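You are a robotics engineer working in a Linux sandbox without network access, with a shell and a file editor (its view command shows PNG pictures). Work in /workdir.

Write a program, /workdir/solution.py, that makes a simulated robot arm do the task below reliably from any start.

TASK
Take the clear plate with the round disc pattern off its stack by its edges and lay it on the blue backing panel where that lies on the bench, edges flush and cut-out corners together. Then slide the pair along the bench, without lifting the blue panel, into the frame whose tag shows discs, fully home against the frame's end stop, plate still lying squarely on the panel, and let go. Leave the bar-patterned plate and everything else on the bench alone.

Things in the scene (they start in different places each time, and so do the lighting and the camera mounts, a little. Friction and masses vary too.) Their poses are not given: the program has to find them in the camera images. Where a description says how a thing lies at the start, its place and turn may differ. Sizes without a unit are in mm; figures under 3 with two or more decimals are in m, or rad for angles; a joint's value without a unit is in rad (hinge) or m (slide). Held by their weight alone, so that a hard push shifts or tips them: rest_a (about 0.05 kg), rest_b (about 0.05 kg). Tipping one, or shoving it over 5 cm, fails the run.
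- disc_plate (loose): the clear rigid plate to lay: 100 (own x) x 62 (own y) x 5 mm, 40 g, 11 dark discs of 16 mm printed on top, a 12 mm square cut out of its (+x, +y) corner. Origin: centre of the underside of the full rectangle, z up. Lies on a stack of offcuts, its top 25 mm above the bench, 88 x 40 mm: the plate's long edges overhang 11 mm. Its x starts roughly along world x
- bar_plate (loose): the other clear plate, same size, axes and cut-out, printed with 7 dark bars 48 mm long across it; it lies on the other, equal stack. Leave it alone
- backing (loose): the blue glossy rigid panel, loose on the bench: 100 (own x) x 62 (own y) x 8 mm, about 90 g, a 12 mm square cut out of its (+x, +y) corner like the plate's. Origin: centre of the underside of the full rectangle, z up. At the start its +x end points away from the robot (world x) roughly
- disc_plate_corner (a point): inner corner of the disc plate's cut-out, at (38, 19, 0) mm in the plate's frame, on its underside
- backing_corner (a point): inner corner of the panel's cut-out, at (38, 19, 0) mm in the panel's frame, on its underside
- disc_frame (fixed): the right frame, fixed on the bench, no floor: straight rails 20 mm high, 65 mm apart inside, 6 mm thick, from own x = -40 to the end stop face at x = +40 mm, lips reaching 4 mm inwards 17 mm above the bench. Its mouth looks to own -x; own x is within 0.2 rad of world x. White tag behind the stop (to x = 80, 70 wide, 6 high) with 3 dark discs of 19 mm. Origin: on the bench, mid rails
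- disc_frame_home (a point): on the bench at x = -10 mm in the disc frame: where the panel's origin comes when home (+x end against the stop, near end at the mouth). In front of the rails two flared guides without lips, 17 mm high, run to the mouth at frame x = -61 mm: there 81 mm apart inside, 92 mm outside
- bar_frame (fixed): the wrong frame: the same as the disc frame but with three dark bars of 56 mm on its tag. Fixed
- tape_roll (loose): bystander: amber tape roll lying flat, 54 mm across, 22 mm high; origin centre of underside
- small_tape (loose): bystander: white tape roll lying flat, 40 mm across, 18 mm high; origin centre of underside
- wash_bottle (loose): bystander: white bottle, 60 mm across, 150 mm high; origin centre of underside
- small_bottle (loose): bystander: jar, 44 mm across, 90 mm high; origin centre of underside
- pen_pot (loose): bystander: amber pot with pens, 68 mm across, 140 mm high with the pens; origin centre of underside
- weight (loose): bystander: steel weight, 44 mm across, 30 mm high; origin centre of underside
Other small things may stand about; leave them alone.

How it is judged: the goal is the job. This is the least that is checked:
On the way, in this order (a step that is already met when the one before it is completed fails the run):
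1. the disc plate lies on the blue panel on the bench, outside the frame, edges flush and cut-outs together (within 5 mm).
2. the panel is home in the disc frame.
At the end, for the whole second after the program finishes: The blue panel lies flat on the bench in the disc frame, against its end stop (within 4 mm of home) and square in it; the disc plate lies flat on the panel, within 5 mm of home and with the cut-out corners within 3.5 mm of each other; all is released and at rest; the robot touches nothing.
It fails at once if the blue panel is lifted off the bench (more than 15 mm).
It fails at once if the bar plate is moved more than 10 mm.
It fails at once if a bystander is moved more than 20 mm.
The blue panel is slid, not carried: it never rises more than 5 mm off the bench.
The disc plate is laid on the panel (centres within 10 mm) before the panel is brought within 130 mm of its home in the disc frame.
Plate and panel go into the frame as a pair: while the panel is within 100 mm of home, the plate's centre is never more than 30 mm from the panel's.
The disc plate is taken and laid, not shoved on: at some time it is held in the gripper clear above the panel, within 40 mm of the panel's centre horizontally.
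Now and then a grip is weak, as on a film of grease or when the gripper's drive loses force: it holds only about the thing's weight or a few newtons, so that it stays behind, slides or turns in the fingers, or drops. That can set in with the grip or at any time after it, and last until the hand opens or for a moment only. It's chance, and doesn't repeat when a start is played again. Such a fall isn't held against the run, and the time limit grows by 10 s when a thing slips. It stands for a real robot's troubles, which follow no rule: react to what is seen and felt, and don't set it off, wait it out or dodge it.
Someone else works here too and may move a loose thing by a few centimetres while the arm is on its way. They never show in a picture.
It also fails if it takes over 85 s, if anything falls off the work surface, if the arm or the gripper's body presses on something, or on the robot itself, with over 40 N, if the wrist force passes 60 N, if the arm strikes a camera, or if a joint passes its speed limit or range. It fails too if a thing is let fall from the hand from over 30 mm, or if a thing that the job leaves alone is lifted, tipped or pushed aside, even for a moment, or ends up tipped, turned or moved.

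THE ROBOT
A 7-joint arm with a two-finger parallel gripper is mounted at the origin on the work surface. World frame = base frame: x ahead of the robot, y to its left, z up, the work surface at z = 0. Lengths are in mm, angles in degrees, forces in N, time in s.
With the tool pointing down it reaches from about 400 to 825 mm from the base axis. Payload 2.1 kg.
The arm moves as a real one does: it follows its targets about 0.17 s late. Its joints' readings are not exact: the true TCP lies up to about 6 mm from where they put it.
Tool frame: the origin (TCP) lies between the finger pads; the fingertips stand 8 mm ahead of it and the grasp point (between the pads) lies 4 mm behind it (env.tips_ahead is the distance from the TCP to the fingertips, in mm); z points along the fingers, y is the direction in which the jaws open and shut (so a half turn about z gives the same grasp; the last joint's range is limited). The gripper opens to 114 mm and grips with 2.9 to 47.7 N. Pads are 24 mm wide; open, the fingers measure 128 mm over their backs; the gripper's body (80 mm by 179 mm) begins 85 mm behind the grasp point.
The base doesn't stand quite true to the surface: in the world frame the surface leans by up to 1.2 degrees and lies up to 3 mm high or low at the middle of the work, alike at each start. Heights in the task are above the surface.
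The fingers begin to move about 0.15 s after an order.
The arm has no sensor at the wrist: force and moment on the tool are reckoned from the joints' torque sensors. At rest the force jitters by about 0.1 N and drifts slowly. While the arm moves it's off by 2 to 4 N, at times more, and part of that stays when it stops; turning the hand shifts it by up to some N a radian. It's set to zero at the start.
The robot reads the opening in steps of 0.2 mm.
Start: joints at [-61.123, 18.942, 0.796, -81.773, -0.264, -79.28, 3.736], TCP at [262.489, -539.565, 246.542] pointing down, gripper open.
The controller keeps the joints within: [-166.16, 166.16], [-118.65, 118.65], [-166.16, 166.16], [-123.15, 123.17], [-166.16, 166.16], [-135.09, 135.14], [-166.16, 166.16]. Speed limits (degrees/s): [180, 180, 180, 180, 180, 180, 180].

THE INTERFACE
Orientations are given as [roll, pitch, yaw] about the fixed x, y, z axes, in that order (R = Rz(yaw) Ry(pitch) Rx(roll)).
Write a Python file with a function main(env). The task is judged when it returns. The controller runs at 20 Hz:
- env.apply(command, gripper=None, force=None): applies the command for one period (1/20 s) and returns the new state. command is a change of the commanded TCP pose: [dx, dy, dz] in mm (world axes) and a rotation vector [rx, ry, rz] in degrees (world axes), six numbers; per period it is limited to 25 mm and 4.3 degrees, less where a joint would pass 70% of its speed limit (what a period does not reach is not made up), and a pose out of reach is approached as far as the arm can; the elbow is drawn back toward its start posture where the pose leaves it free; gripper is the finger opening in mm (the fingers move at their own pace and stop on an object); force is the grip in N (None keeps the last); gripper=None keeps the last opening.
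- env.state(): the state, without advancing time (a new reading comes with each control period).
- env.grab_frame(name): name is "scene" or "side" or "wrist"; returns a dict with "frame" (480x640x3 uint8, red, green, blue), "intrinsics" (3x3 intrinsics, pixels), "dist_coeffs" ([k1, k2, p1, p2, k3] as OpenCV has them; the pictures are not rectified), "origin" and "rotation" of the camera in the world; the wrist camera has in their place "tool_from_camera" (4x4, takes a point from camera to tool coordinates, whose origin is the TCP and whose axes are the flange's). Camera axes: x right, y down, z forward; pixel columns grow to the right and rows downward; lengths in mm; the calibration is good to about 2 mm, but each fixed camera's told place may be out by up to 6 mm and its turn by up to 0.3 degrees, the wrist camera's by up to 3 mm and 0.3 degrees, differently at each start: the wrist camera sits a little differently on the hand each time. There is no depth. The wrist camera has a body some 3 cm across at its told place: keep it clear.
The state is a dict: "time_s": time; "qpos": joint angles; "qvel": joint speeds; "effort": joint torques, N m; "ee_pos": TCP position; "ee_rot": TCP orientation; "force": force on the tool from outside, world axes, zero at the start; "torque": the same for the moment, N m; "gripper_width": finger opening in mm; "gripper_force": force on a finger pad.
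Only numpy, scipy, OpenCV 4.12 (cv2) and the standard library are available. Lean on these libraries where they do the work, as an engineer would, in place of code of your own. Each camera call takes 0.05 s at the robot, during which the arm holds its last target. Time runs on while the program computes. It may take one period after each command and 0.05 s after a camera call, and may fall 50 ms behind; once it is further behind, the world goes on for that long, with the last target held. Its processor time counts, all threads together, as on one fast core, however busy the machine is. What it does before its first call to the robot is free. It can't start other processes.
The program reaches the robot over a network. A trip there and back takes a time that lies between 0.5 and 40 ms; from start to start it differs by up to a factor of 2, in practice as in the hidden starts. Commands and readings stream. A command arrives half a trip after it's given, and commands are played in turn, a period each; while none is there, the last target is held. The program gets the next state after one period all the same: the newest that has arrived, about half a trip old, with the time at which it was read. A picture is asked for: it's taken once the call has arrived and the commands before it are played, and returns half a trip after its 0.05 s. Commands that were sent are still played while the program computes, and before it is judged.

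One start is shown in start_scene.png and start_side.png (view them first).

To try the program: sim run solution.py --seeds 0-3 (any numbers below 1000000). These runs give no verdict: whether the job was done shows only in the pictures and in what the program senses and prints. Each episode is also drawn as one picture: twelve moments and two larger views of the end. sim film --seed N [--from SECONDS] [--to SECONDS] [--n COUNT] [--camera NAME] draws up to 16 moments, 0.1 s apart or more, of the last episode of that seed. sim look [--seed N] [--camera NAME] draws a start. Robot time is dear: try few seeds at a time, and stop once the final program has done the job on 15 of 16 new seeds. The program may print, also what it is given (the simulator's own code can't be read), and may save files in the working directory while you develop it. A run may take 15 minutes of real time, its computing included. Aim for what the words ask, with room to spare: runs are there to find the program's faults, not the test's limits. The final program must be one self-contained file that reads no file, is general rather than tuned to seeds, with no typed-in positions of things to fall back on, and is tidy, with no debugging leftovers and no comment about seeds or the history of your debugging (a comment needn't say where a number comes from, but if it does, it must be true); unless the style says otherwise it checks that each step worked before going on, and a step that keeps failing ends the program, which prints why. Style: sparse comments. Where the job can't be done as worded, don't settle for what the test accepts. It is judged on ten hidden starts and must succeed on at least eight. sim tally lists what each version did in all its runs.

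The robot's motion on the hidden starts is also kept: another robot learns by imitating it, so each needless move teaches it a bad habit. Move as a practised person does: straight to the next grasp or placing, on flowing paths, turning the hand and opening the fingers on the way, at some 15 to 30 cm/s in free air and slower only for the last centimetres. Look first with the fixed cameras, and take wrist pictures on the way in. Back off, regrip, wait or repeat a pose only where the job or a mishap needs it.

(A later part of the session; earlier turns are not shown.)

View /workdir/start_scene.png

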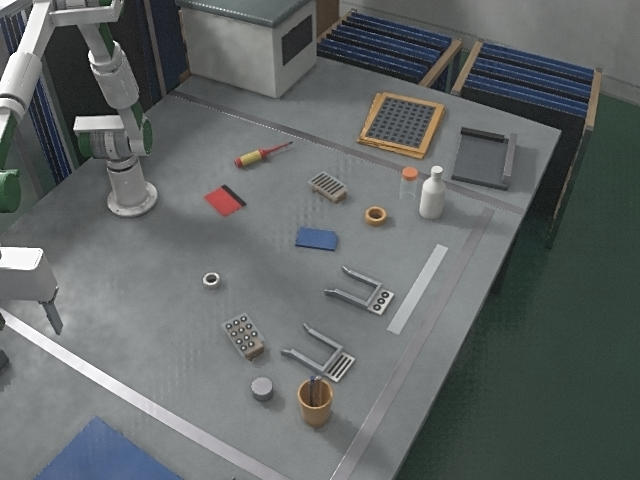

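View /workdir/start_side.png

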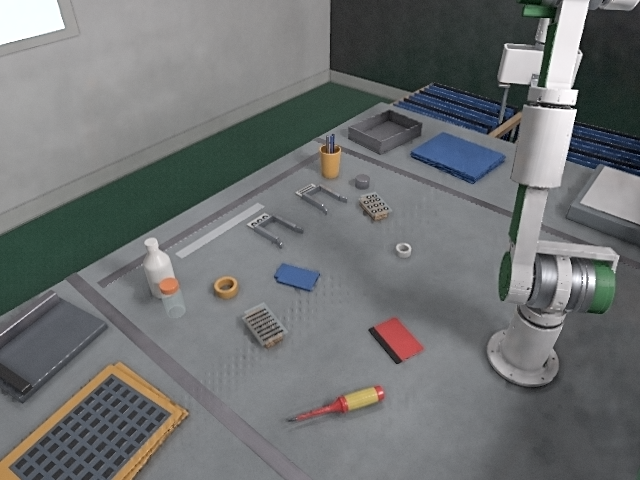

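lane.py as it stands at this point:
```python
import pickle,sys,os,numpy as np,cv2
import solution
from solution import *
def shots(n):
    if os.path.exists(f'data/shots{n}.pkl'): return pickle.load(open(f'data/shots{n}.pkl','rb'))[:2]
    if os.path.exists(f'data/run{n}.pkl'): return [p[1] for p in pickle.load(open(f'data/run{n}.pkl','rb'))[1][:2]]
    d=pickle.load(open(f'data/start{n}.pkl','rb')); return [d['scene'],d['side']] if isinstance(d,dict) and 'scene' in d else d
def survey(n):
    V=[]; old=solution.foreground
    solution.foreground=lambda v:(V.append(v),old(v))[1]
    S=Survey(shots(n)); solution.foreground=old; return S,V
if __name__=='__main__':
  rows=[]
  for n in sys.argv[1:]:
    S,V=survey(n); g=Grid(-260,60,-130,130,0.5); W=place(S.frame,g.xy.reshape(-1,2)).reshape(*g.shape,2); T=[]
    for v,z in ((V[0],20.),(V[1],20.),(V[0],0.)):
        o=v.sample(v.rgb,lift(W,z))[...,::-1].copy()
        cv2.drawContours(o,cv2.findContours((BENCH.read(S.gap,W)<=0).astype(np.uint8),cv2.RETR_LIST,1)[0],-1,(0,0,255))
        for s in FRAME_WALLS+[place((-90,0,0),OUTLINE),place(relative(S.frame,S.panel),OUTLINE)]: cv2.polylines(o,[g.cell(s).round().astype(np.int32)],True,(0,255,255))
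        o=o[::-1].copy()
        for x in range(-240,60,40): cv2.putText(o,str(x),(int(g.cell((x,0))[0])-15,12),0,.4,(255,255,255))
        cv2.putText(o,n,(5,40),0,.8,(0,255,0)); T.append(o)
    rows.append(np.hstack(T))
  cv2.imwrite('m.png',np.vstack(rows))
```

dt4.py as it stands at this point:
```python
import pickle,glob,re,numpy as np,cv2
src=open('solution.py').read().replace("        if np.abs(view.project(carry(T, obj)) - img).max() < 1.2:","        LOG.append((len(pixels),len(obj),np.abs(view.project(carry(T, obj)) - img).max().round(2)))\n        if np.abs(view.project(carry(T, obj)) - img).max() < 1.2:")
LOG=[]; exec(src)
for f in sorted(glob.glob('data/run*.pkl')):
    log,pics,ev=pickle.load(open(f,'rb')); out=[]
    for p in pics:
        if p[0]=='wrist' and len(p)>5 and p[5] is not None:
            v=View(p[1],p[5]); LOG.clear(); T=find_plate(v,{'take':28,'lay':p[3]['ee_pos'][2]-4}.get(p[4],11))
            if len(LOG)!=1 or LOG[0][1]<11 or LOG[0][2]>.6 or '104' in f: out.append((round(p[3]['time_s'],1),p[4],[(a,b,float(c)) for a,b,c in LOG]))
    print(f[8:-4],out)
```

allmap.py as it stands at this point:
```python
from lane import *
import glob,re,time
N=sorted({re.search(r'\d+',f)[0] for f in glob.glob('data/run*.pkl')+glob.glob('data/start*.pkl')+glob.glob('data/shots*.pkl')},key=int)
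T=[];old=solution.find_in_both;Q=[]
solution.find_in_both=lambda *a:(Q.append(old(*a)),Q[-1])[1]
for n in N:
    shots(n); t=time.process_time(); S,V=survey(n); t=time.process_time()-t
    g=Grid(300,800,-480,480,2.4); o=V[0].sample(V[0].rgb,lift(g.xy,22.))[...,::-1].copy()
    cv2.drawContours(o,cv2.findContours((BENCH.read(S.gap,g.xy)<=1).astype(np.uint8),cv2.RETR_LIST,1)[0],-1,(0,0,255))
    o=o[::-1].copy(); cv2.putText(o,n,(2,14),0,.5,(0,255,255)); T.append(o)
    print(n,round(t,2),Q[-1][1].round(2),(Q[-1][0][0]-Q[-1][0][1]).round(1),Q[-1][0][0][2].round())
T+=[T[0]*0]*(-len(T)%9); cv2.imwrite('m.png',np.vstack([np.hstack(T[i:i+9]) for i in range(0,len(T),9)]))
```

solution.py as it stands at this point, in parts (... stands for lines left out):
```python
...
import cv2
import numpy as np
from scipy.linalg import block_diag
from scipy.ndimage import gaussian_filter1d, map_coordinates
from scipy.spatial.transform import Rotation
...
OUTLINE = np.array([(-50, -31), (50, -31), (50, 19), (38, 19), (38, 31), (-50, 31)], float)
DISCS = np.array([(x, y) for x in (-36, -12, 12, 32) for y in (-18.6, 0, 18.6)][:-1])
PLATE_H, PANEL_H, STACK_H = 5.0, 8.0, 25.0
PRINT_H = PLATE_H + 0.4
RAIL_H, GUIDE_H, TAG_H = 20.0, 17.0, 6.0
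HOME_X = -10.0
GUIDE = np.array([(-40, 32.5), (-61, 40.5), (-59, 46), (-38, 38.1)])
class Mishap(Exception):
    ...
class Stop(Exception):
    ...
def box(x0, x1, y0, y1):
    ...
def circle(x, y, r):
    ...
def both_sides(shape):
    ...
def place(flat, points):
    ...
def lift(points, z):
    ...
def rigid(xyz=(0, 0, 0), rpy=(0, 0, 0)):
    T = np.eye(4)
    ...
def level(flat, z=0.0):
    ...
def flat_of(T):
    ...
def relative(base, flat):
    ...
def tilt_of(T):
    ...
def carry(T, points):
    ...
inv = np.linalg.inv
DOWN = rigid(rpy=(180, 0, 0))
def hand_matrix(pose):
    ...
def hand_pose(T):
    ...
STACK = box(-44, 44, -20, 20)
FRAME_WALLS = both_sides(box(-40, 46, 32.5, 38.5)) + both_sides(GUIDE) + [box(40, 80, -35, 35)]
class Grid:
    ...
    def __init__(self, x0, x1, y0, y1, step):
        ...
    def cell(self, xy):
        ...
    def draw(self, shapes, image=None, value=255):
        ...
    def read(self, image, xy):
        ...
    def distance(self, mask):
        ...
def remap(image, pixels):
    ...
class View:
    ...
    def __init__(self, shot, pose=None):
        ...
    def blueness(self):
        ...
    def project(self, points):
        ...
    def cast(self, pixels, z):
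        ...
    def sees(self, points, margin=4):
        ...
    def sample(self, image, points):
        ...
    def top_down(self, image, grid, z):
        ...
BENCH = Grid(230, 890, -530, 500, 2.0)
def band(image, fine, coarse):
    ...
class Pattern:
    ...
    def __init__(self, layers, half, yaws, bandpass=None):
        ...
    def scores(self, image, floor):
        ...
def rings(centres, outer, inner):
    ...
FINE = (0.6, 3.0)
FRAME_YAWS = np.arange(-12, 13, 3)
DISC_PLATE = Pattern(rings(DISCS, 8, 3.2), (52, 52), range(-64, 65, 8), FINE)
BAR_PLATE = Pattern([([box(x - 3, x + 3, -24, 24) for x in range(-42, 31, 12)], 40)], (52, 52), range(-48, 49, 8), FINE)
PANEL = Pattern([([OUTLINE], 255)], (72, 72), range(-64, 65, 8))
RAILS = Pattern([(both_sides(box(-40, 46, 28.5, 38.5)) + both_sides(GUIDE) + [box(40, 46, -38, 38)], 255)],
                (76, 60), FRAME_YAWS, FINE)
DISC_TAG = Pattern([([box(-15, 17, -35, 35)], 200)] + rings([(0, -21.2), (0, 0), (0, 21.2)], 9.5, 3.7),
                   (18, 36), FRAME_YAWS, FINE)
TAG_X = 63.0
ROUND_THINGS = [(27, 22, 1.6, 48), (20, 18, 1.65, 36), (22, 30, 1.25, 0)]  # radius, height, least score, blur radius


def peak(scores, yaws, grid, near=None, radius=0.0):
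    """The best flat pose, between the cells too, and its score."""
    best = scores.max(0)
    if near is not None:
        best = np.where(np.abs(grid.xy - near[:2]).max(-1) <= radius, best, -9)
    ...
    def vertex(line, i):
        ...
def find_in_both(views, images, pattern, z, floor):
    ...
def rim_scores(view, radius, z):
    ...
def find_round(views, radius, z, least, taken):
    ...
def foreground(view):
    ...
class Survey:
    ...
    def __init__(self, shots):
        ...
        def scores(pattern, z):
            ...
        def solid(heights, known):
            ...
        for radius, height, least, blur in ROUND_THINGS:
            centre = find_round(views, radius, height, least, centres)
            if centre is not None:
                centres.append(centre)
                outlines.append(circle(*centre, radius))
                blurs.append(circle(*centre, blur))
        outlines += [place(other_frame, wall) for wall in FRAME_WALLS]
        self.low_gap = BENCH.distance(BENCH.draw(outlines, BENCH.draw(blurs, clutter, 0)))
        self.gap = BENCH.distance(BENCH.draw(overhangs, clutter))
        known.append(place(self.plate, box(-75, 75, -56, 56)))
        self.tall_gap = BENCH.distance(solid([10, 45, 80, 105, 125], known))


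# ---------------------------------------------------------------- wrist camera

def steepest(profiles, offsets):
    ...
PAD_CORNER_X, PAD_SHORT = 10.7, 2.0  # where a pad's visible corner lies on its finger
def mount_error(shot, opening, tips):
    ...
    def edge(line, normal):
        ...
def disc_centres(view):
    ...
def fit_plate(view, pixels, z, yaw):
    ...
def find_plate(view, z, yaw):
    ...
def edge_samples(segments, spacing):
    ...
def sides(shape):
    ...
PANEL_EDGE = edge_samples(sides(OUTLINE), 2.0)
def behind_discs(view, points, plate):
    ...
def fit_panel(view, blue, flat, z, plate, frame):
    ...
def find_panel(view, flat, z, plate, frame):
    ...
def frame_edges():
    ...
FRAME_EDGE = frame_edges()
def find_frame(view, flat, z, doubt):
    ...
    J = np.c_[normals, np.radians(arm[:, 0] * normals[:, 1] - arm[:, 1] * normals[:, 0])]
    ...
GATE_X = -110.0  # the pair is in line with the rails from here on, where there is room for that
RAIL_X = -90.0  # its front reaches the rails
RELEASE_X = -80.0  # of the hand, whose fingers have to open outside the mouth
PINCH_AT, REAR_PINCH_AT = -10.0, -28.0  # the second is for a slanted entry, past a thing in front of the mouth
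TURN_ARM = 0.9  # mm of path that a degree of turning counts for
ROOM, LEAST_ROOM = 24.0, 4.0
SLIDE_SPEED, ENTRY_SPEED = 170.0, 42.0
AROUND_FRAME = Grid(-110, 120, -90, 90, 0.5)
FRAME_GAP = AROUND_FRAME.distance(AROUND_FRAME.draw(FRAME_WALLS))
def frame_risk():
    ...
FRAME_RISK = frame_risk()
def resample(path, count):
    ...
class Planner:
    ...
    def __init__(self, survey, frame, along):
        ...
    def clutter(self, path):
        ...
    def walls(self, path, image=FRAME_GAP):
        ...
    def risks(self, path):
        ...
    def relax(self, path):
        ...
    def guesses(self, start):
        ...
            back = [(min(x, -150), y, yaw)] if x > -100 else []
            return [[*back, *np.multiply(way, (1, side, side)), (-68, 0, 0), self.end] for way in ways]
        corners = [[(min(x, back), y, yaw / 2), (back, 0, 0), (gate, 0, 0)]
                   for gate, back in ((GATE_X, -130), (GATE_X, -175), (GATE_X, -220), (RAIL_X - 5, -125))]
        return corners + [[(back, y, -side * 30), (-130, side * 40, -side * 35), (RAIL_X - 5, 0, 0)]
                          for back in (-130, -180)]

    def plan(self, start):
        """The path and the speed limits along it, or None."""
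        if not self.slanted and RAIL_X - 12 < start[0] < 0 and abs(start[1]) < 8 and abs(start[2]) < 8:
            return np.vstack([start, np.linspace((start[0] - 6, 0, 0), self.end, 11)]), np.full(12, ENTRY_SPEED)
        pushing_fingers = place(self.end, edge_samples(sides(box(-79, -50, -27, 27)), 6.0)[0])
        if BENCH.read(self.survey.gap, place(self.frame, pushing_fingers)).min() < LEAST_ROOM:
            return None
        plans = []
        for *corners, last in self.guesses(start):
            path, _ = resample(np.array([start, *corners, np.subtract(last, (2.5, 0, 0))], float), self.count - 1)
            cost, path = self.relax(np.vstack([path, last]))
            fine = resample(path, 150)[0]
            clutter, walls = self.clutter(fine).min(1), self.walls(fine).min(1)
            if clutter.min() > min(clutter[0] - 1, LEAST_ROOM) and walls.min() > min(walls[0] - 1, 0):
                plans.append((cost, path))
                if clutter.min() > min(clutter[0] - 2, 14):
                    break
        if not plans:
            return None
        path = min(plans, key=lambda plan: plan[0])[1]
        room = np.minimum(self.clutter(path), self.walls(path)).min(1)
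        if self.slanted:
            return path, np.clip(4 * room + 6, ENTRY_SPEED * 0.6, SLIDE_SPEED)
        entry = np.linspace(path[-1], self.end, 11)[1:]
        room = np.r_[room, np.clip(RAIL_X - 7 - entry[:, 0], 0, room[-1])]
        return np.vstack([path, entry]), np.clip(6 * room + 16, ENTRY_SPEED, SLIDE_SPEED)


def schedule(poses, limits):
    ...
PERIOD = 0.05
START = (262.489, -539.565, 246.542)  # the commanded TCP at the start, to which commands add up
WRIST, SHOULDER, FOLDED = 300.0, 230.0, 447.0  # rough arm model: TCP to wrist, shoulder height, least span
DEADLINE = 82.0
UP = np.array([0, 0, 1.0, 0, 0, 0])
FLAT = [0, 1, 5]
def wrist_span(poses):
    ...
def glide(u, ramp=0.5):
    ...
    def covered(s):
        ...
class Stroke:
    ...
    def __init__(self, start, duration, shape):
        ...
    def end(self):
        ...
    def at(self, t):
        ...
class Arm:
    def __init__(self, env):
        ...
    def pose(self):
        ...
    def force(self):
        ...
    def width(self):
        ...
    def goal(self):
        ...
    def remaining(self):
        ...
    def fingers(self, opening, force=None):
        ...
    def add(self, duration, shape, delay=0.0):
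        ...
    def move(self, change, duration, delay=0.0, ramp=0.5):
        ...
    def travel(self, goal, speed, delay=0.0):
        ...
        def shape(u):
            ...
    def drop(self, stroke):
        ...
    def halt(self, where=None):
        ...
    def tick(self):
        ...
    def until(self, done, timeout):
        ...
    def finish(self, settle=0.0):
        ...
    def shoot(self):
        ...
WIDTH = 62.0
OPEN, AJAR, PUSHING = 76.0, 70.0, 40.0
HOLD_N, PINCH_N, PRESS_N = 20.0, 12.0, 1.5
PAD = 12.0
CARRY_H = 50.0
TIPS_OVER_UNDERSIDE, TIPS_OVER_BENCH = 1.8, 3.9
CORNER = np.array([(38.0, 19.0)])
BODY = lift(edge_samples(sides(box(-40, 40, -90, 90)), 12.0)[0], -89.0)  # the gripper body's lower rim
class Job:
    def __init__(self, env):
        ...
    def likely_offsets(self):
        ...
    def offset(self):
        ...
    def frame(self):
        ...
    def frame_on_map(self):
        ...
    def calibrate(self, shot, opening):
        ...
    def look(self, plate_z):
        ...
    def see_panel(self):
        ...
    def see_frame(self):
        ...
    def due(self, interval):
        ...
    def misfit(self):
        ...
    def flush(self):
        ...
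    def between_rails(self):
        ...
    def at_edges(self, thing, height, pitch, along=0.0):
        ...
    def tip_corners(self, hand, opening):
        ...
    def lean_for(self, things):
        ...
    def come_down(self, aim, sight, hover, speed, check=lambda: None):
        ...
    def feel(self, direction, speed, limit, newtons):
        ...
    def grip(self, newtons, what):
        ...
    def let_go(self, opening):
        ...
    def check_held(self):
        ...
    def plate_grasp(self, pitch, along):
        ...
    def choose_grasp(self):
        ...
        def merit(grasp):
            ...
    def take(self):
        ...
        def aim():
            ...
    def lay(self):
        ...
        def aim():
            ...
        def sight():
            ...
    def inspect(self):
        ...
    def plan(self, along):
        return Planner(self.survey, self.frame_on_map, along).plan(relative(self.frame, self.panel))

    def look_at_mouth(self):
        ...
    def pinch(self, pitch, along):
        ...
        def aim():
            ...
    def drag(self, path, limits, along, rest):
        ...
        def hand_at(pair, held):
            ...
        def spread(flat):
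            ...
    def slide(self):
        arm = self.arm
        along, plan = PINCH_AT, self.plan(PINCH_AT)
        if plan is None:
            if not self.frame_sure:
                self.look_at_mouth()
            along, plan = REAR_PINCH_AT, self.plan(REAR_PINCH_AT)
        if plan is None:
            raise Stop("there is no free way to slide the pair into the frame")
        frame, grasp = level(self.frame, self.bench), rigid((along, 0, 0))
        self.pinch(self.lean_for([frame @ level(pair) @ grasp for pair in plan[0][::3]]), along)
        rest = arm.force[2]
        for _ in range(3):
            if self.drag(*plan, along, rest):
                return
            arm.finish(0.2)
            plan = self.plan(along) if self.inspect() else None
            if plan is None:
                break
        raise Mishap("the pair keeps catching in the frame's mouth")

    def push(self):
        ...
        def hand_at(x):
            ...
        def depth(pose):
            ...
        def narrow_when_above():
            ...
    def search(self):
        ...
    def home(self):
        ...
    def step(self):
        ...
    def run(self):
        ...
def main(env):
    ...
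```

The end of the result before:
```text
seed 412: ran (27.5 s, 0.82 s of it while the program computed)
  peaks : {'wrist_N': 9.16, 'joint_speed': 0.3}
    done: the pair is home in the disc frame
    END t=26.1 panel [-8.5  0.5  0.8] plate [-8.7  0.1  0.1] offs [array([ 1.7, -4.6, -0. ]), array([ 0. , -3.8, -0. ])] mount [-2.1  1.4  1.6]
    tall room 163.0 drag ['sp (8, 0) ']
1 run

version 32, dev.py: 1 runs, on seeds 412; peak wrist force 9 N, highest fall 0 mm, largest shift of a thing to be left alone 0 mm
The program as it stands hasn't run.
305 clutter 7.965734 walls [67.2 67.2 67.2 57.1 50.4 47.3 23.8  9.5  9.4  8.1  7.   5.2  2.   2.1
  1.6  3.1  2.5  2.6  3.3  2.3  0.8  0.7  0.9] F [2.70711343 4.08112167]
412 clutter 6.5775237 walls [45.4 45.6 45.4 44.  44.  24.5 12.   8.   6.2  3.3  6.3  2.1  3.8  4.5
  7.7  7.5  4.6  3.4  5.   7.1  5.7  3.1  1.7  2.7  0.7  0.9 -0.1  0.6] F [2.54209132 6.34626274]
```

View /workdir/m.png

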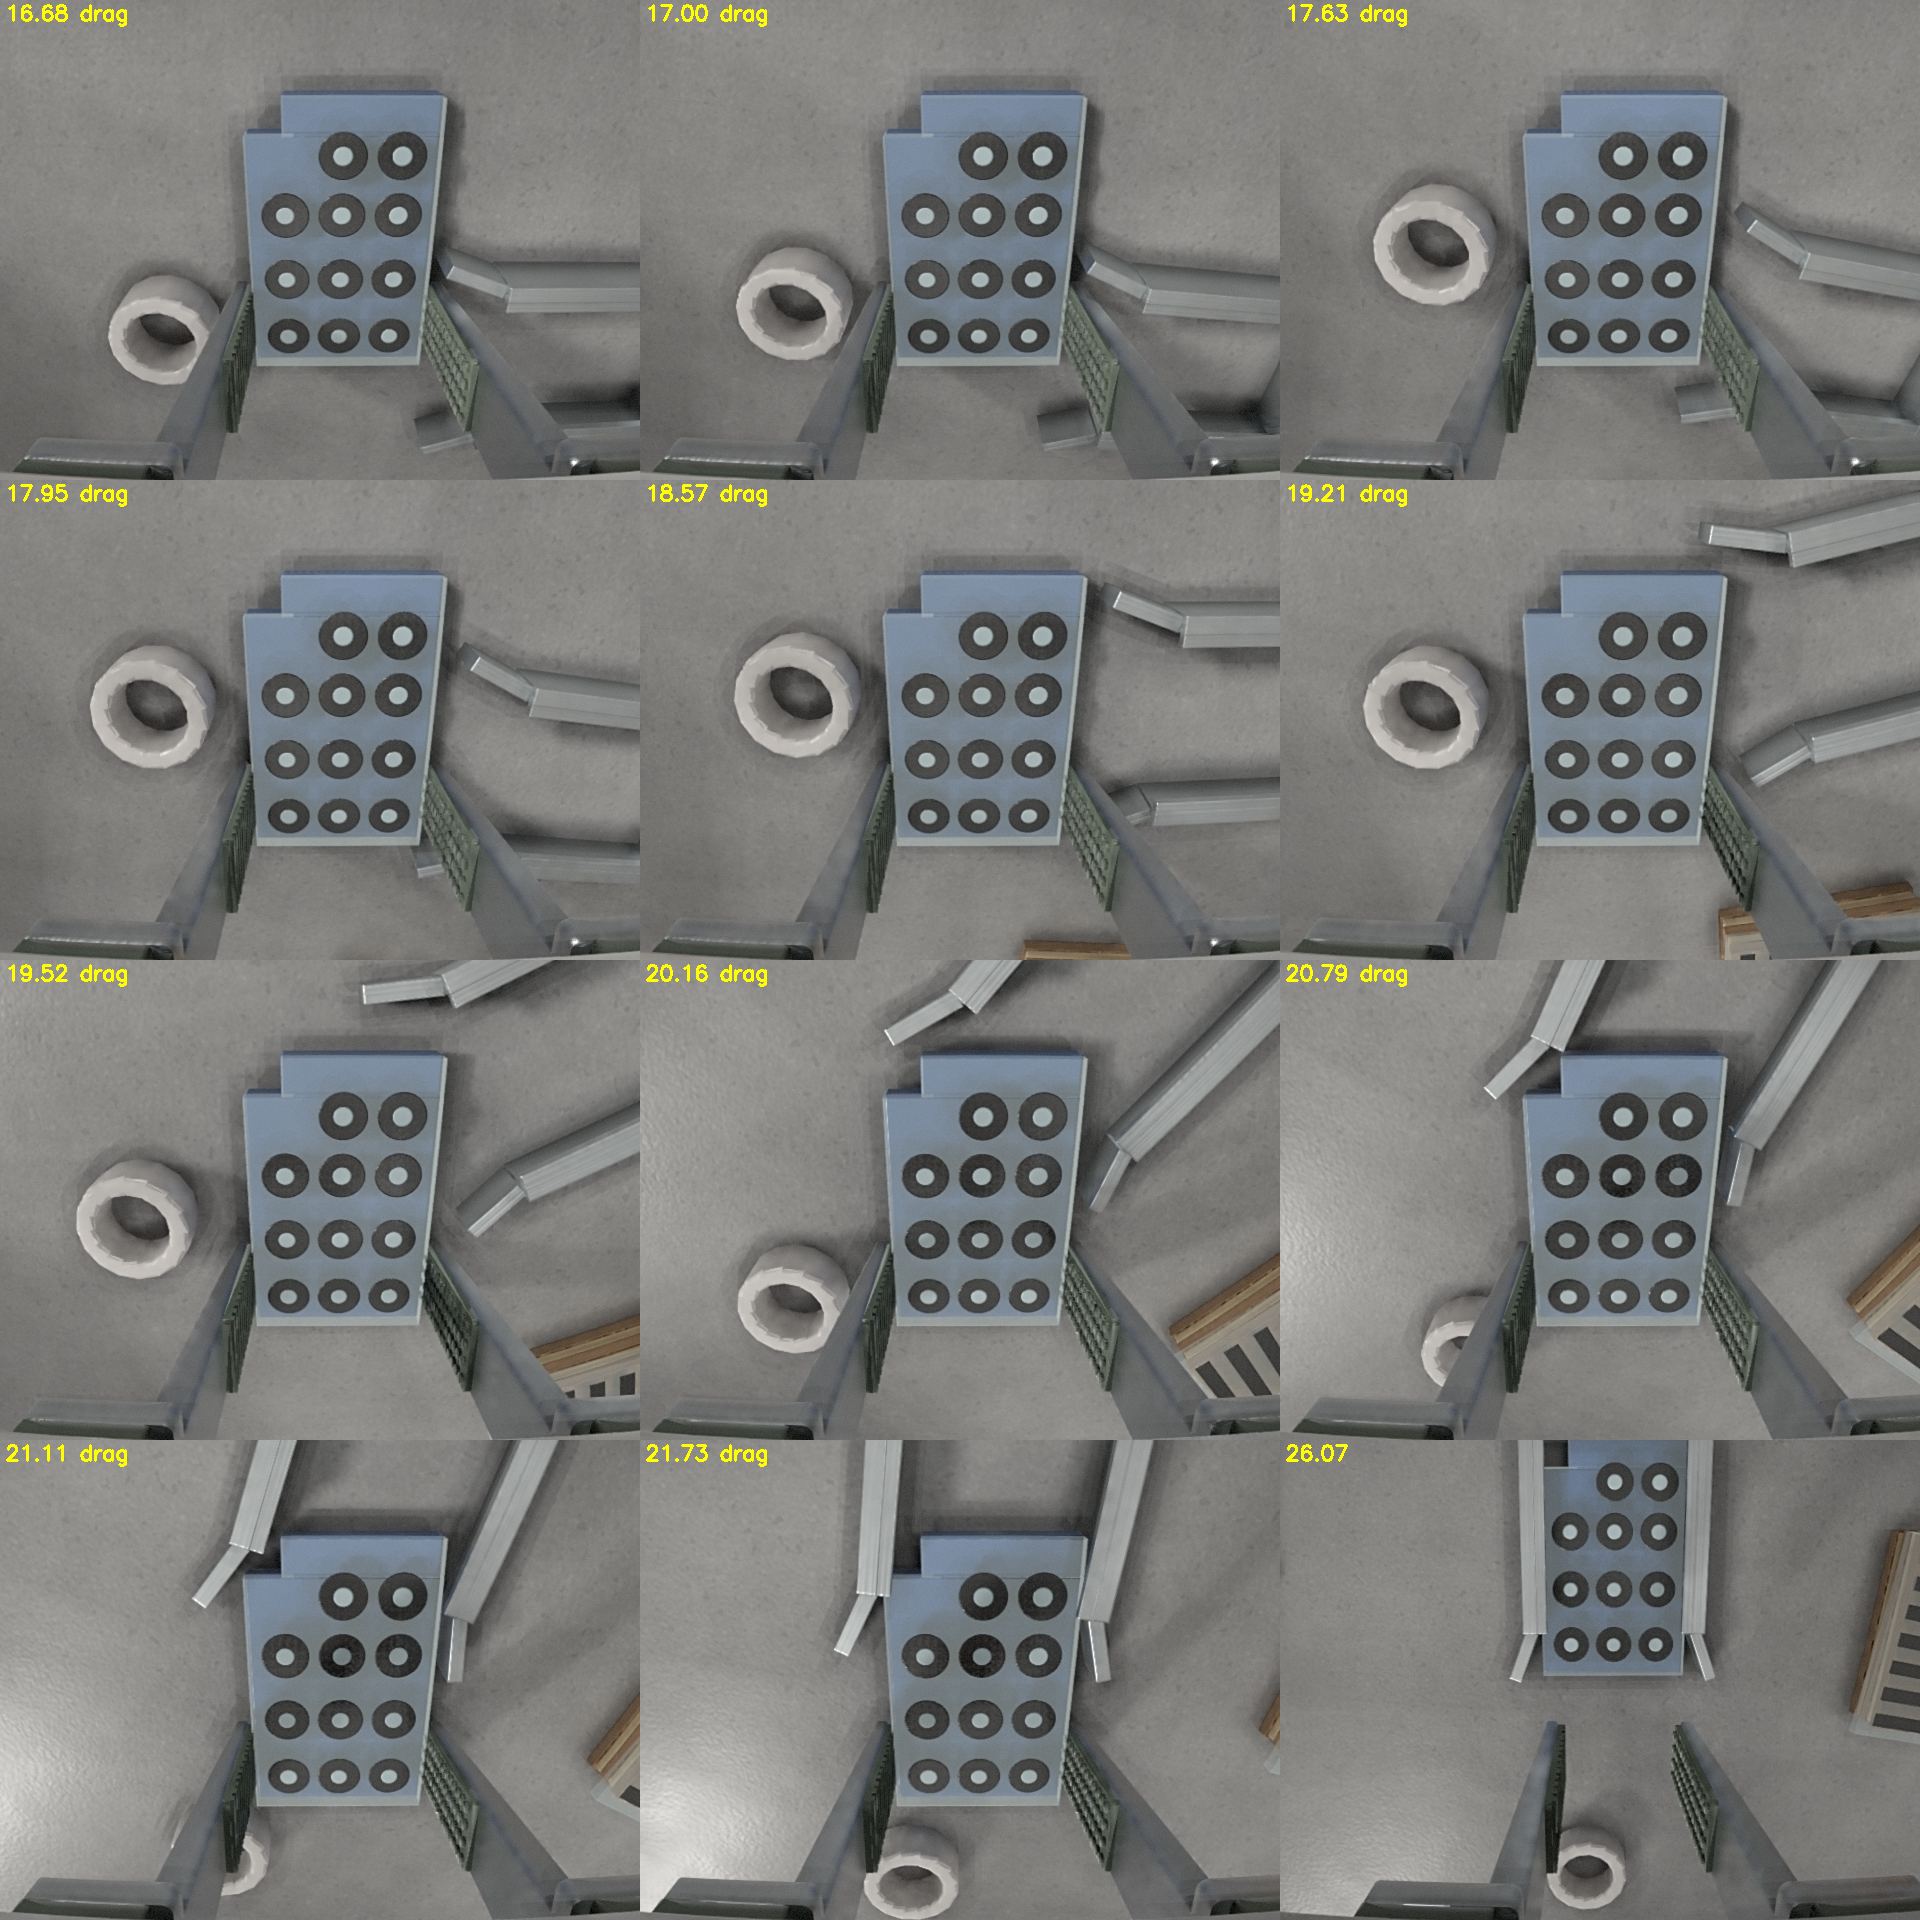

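```bash
cd /workdir && python3 - <<'E'
s=open('solution.py').read()
def rep(a,b):
    global s
    assert s.count(a)==1,a
    s=s.replace(a,b)
rep("    def plan(self, start):\n","    def plan(self, start, least):\n")
rep("clutter.min() > min(clutter[0] - 1, LEAST_ROOM) and","clutter.min() > min(clutter[0] - 1, least) and")
rep('''        return Planner(self.survey, self.frame_on_map, along).plan(relative(self.frame, self.panel))
''','''        least = LEAST_ROOM if self.frame_sure else 2 * LEAST_ROOM
        return Planner(self.survey, self.frame_on_map, along).plan(relative(self.frame, self.panel), least)
''')
rep('''        if plan is None:
            if not self.frame_sure:
                self.look_at_mouth()
            along, plan''','''        if plan is None and not self.frame_sure:
            self.look_at_mouth()
            plan = self.plan(along)
        if plan is None:
            along, plan''')
rep("ROUND_THINGS = [(27, 22, 1.6, 48), (20, 18, 1.65, 36), (22, 30, 1.25, 0)]  # radius, height, least score, blur radius\n",
    "# The two tape rolls and the weight: radius, height, least score, radius of the blur that the outline replaces\nROUND_THINGS = [(27, 22, 1.6, 48), (20, 18, 1.65, 36), (22, 30, 1.25, 0)]\n")
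rep('''        self.low_gap = BENCH.distance(BENCH.draw(outlines, BENCH.draw(blurs, clutter, 0)))
        self.gap = BENCH.distance(BENCH.draw(overhangs, clutter))
''','''        clutter = BENCH.draw(outlines, BENCH.draw(blurs, clutter, 0))
        self.low_gap = BENCH.distance(clutter)
        self.gap = BENCH.distance(BENCH.draw(overhangs, clutter))
''')
open('solution.py','w').write(s)
E
awk 'length>120' solution.py; cat > reg.py <<'E'
from lane import *
import glob,re,time
N=sorted({re.search(r'\d+',f)[0] for f in glob.glob('data/run*.pkl')+glob.glob('data/start*.pkl')+glob.glob('data/shots*.pkl')},key=int)
rng=np.random.default_rng(1)
for n in N:
    S,_=survey(n); out=[]
    for k in range(5):
        a=rng.uniform(0,6.3); st=relative(S.frame,S.panel)+(k>0)*np.array([28*np.cos(a),28*np.sin(a),0])
        P=Planner(S,S.frame,PINCH_AT)
        if min(P.clutter(st).min(),P.walls(st).min())<1: out.append('.'); continue
        t=time.process_time(); tag='X'
        for name,al,l in (('',PINCH_AT,8),('L',PINCH_AT,4),('S',REAR_PINCH_AT,4)):
            P=Planner(S,S.frame,al); r=P.plan(st,l)
            if r is not None: tag=name+'%.0f'%P.clutter(r[0]).min(); break
        out.append(tag+'(%.1fs)'%(time.process_time()-t) if time.process_time()-t>.15 else tag)
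    print(n,*out)
E
python3 reg.py; sed -n '/^class Planner/,/^def schedule/p' solution.py; sed -n '/    def plan(self, along)/,/    def search/p' solution.py
```

```text
0 40 12 34 12 51
1 67 42 76 64 71
2 38 12 26 50 30
3 48 50 68 61 67
4 32 32 32 32 32
5 56 60 85 77 49
6 X(0.7s) X(0.7s) X(0.7s) X(0.8s) X(0.7s)
7 42 42 42 42 42
8 122 131 109 98 131
9 88 60 92 106 102
10 68 68 60 66 60
11 50 49 48 46 65
12 32 32 32 32 32
13 60 68 49 68 68
14 29 29 18 29 29
15 95 94 114 114 114
18 68 57 82 52 72
19 X X X X X
25 57 56 66 30 66
28 69 69 69 69 69
35 77 77 77 77 77
41 X X X X X
102 17(0.2s) 17(0.2s) 17(0.2s) 17(0.2s) 18(0.2s)
104 60 34 32 64 32
112 92 74 64 111 98
120 102 86 90 95 97
121 35 53 30 58 56
200 X X X X X
203 X X X X X
208 X . X X X
212 32 60 55 13 35
305 S6(0.3s) S6(0.7s) S7(0.6s) S6(0.3s) S7(0.3s)
412 S6(0.3s) S6(0.3s) S6(0.2s) S6(0.3s) S6(0.5s)
414 X X X X X
class Planner:
    """Finds flat poses of the pinched pair, in the frame's coordinates, that lead into the frame's mouth.

    A path is an elastic band that obstacles push aside, tried from several first guesses.
    """

    def __init__(self, survey, frame, along):
        self.survey, self.frame = survey, frame
        self.end = np.array([RELEASE_X - along, 0, 0])
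        self.slanted = along == REAR_PINCH_AT
        self.count = 60 if self.slanted else 40
        self.rim = np.vstack([edge_samples(sides(OUTLINE), 4.0 if self.slanted else 7.0)[0], OUTLINE])
        self.fingers = np.array([(along + x, y) for x in (-12, -4, 4, 12) for y in (-38.5, -34, 34, 38.5)])
        first, second = (np.diff(np.eye(self.count), n, axis=0) for n in (1, 2))
        self.stiffness = np.kron(first.T @ first + 14 * second.T @ second, np.diag([1, 1, TURN_ARM ** 2]))

    def clutter(self, path):
        """Distances from the pair's rim, which can pass under the bar plate, and from the fingers to other things."""
        return np.concatenate([BENCH.read(gap, place(self.frame, place(path, points))) for gap, points in
                               ((self.survey.low_gap, self.rim), (self.survey.gap, self.fingers))], -1)

    def walls(self, path, image=FRAME_GAP):
        return AROUND_FRAME.read(image, place(path, np.vstack([self.rim, self.fingers])))

    def risks(self, path):
        return 16 * np.maximum(np.maximum(1 - self.clutter(path) / ROOM, 0), self.walls(path, FRAME_RISK)) ** 2

    def relax(self, path):
        free = np.arange(3, 3 * (self.count - 2))
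        damping, r = 1.0, self.risks(path)
        cost = path.ravel() @ self.stiffness @ path.ravel() + np.sum(r * r)
        for _ in range(25):
            J = (self.risks(path + 0.3 * np.eye(3)[:, None]) - r) / 0.3
            heading = np.gradient(path, axis=0)
            heading /= np.linalg.norm(heading, axis=1, keepdims=True) + 1e-9
            spaced = 300 * self.slanted * heading[:, None] * heading[..., None]  # or the poses shun a narrow pass
            H = self.stiffness + block_diag(*(np.einsum("inp,jnp->nij", J, J) + spaced + damping * np.eye(3)))
            slope = self.stiffness @ path.ravel() + np.einsum("inp,np->ni", J, r).ravel()
            trial = path.copy()
            trial.ravel()[free] -= np.clip(np.linalg.solve(H[np.ix_(free, free)], slope[free]), -12, 12)
            trial_r = self.risks(trial)
            trial_cost = trial.ravel() @ self.stiffness @ trial.ravel() + np.sum(trial_r ** 2)
            if trial_cost >= cost:
                damping = 6 * damping + 0.1
                continue
            settled = damping < 0.1 and cost - trial_cost < 0.003 * cost
            path, r, cost, damping = trial, trial_r, trial_cost, damping / 4
            if settled:
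                break
        return cost, path

    def guesses(self, start):
        """Corners of first paths; each ends in line with the rails."""
        x, y, yaw = start
        side = np.sign(y)
        if self.slanted:
            if x > -125 and abs(y) < 25:
                return [[(x - 2.5, y, yaw), self.end]]
            ways = [[(-150, 115, -40), (-110, 45, -40), (-88, 6, -10)],
                    [(-125, 115, -70), (-102, 45, -80), (-82, 12, -35)],
                    [(-125, 125, 30), (-97, 50, 90), (-98, 5, 90), (-84, -12, 40)]]  # the last goes in tail first
            back = [(min(x, -150), y, yaw)] if x > -100 else []
            return [[*back, *np.multiply(way, (1, side, side)), (-68, 0, 0), self.end] for way in ways]
        corners = [[(min(x, back), y, yaw / 2), (back, 0, 0), (gate, 0, 0)]
                   for gate, back in ((GATE_X, -130), (GATE_X, -175), (GATE_X, -220), (RAIL_X - 5, -125))]
        return corners + [[(back, y, -side * 30), (-130, side * 40, -side * 35), (RAIL_X - 5, 0, 0)]
                          for back in (-130, -180)]

    def plan(self, start, least):
        """The path and the speed limits along it, or None."""
        if not self.slanted and RAIL_X - 12 < start[0] < 0 and abs(start[1]) < 8 and abs(start[2]) < 8:
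            return np.vstack([start, np.linspace((start[0] - 6, 0, 0), self.end, 11)]), np.full(12, ENTRY_SPEED)
        pushing_fingers = place(self.end, edge_samples(sides(box(-79, -50, -27, 27)), 6.0)[0])
        if BENCH.read(self.survey.gap, place(self.frame, pushing_fingers)).min() < LEAST_ROOM:
            return None
        plans = []
        for *corners, last in self.guesses(start):
            path, _ = resample(np.array([start, *corners, np.subtract(last, (2.5, 0, 0))], float), self.count - 1)
            cost, path = self.relax(np.vstack([path, last]))
            fine = resample(path, 150)[0]
            clutter, walls = self.clutter(fine).min(1), self.walls(fine).min(1)
            if clutter.min() > min(clutter[0] - 1, least) and walls.min() > min(walls[0] - 1, 0):
                plans.append((cost, path))
                if clutter.min() > min(clutter[0] - 2, 14):
                    break
        if not plans:
            return None
        path = min(plans, key=lambda plan: plan[0])[1]
        room = np.minimum(self.clutter(path), self.walls(path)).min(1)
        if self.slanted:
            return path, np.clip(4 * room + 6, ENTRY_SPEED * 0.6, SLIDE_SPEED)
        entry = np.linspace(path[-1], self.end, 11)[1:]
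        room = np.r_[room, np.clip(RAIL_X - 7 - entry[:, 0], 0, room[-1])]
        return np.vstack([path, entry]), np.clip(6 * room + 16, ENTRY_SPEED, SLIDE_SPEED)


def schedule(poses, limits):
    def plan(self, along):
        least = LEAST_ROOM if self.frame_sure else 2 * LEAST_ROOM
        return Planner(self.survey, self.frame_on_map, along).plan(relative(self.frame, self.panel), least)

    def look_at_mouth(self):
        spot = level(self.frame, self.bench) @ rigid((RAIL_X, 0, 0))
        rise = self.arm.move((self.bench + 65 - self.arm.goal[2]) * UP, 0.7, 0.1)
        self.arm.travel(np.r_[spot[:2, 3], self.arm.goal[2], 0, self.lean_for([spot]), self.frame[2]], 250,
                        rise.duration / 2)
        self.arm.finish(0.25)
        self.look(self.bench + PANEL_H)
        if not self.see_frame():
            raise Mishap("the wrist camera does not show the frame's mouth")

    def pinch(self, pitch, along):
        """Take plate and panel together by their sides, low down and square to the plate."""
        arm = self.arm

        def aim():
            pair = level(np.r_[self.panel[:2], flat_of(self.plate)[2]], self.bench)
            return self.at_edges(pair, TIPS_OVER_BENCH - 0.08 * pitch, pitch, along)

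        x, y, yaw = relative(self.panel, arm.sent[FLAT])
        if abs(x) < 45 and abs(y) < 3.5 and abs(yaw) < 5 and arm.sent[2] < aim()[2] + 20:
            arm.until(lambda: arm.width > WIDTH + 1, 0.6)
            arm.travel(aim(), 80)
            calm = arm.force[2]
            if arm.until(lambda: arm.force[2] - calm > 5, arm.remaining):
                arm.halt(arm.pose + 4 * UP)
                raise Mishap("a finger came down on the panel's edge")
        else:
            arm.fingers(OPEN)
            self.come_down(aim, self.inspect, 40, 200)
        self.grip(PINCH_N, "the pair")

    def drag(self, path, limits, along, rest):
        """Draw the pinched pair along the path, pressing it lightly to the bench; False if it catches in the mouth."""
        arm = self.arm
        held = np.array([-along, 0, 0])

        def hand_at(pair, held):
            return flat_of(level(self.frame) @ level(pair) @ inv(level(held)))

        def spread(flat):
            return np.array([flat[0], flat[1], 0, 0, 0, flat[2]])

        poses = np.array([hand_at(p, held) for p in path])
        poses += (arm.sent[FLAT] - poses[0]) * np.linspace(1, 0, len(poses))[:, None]
        times, poses = schedule(poses, limits)
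        arm.add(times[-1], lambda u: spread([np.interp(u * times[-1], times, c) for c in (poses - poses[0]).T]))
        calm, self.looked = arm.force[:2], arm.clock
        in_line = path[~path[:, 1:].any(1), 0].min()
        planned = resample(path[np.argmax(limits < 60):] if along == REAR_PINCH_AT else
                           np.array([(in_line - 4, 0, 0), path[-1]]), 300)[0]
        press, waited, was = PRESS_N, 0, (0.0, 0.0)
        while arm.remaining > 0:
            arm.tick()
            self.check_held()
            arm.base[2] += np.clip(0.025 * (arm.force[2] - rest - press), -0.1, 0.3)
            x, y, yaw = relative(self.frame, flat_of(level(arm.pose[FLAT]) @ level(held)))
            entering = x > RAIL_X - 10 and abs(y) < 8
            if np.linalg.norm(arm.force[:2] - calm) > (7 if entering else 10):
                arm.halt(arm.pose)
                if entering:
                    return False
                raise Mishap("the pair met something on the bench")
            calm = calm + (0.02 if entering else 0.1) * (arm.force[:2] - calm)

            # The base joint sticks when it reverses, so in the mouth the wrist steers the front between the rails.
            nearest = np.linalg.norm(planned - (x, y, yaw - arm.trim[5]), axis=1).argmin()
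            _, aside, turned = relative(planned[nearest], (x, y, yaw))
            off = aside + along * np.radians(turned)
            drift, was = (off - was[0]) / max(arm.state["time_s"] - was[1], PERIOD), (off, arm.state["time_s"])
            if nearest > 0 and abs(aside) < 8:
                steer = np.clip(-np.degrees((off + 0.1 * drift) / (50 - along)), -2.5, 2.5)
                across = (level(self.frame) @ level(planned[nearest]))[:2, 1]
                arm.trim += 0.6 * (spread([*(-0.7 * off * across), steer]) - arm.trim)
            askew = RAIL_X - 12 < x < RAIL_X - 3 and abs(aside + 50 * np.radians(turned)) > 1.2 and waited < 12
            waited += askew
            arm.pace += 0.5 * ((0.15 if askew else 1.0) - arm.pace)

            keen = (not self.frame_sure and x > -165 and abs(y) < 110) or arm.state["gripper_force"] < PINCH_N / 2
            if self.due(0.27 if keen else 0.45) and arm.remaining > 0.3 and self.look(self.bench + PANEL_H):
                self.bench, self.panel = self.plate[2, 3] - PANEL_H, flat_of(self.plate)
                now = relative(flat_of(self.hand), self.panel)
                if abs(now[0] + along) > 6 or abs(now[2]) > 4:
                    raise Mishap("the pair slipped in the fingers")
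                if self.see_panel() and np.linalg.norm(self.panel[:2] - self.plate[:2, 3]) > 6:
                    raise Mishap("the panel stays behind the plate")
                self.bench = self.plate[2, 3] - PANEL_H
                if self.tip_corners(self.hand, WIDTH)[:, 2].min() < self.bench + 2.2:
                    press = 0.2
                if self.see_frame():
                    held = now
                    arm.move(spread(hand_at(path[-1], held) - arm.goal[FLAT]), 0.25)
        arm.halt()
        self.panel = flat_of(level(self.frame) @ level(path[-1]))
        return True

    def slide(self):
        arm = self.arm
        along, plan = PINCH_AT, self.plan(PINCH_AT)
        if plan is None and not self.frame_sure:
            self.look_at_mouth()
            plan = self.plan(along)
        if plan is None:
            along, plan = REAR_PINCH_AT, self.plan(REAR_PINCH_AT)
        if plan is None:
            raise Stop("there is no free way to slide the pair into the frame")
        frame, grasp = level(self.frame, self.bench), rigid((along, 0, 0))
        self.pinch(self.lean_for([frame @ level(pair) @ grasp for pair in plan[0][::3]]), along)
        rest = arm.force[2]
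        for _ in range(3):
            if self.drag(*plan, along, rest):
                return
            arm.finish(0.2)
            plan = self.plan(along) if self.inspect() else None
            if plan is None:
                break
        raise Mishap("the pair keeps catching in the frame's mouth")

    def push(self):
        """Push on the near end of the pair with both fingers until it meets the end stop."""
        arm = self.arm
        clear = min(relative(self.frame, p)[0] for p in (self.panel, flat_of(self.plate))) - 50 - PAD

        def hand_at(x):
            spot = level(self.frame, self.bench) @ rigid((x, 0, 0))
            pitch = self.lean_for([spot])
            return self.at_edges(spot, TIPS_OVER_BENCH - 0.08 * pitch, pitch)

        def depth(pose):
            return relative(self.frame, pose[FLAT])[0]

        def narrow_when_above():
            if arm.pose[2] > start[2] + 12:
                arm.fingers(PUSHING)

        start = hand_at(clear - 4)
        way_back = np.vstack(both_sides(np.linspace((clear - 4 - PAD, OPEN / 2 + 7), (clear + 50, OPEN / 2 + 7), 16)))
        if arm.sent[2] < start[2] + 12 and BENCH.read(self.survey.gap, place(self.frame_on_map, way_back)).min() > 3:
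            arm.move((start[2] - arm.goal[2]) * UP, 0.2, 0.05)
            arm.until(lambda: arm.width > WIDTH + 1 or depth(arm.pose) < clear, 0.6)
            arm.travel(start, 170)
            arm.until(lambda: depth(arm.sent) < clear, arm.remaining)
            arm.fingers(PUSHING)
            arm.until(lambda: arm.width < OPEN - 3 and arm.remaining <= 0, 1.0)
        else:
            self.come_down(lambda: start, lambda: True, 35, 200, narrow_when_above)

        forward = level(self.frame)[:3, 0]
        arm.travel(hand_at(HOME_X - 50 - PAD - 0.5), 80)
        calm, blocked = arm.force, False
        while arm.remaining > 0.11 and not blocked:
            arm.tick()
            felt = arm.force - calm
            arm.base[2] += 0.05 * max(felt[2] - 4, 0)
            blocked = felt @ forward < -8
        if blocked:
            arm.halt(arm.pose)
        else:
            self.feel(forward, 12, 9, 4)
        self.panel = flat_of(level(self.frame) @ rigid((depth(arm.pose) + PAD + 50, 0, 0)))
        arm.move(np.r_[-8 * forward, 0, 0, 0], 0.35)
        arm.move(55 * UP, 0.7, 0.12)
        arm.finish()
        if blocked:
            raise Mishap("the push was blocked short of home")

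    def search(self):
```

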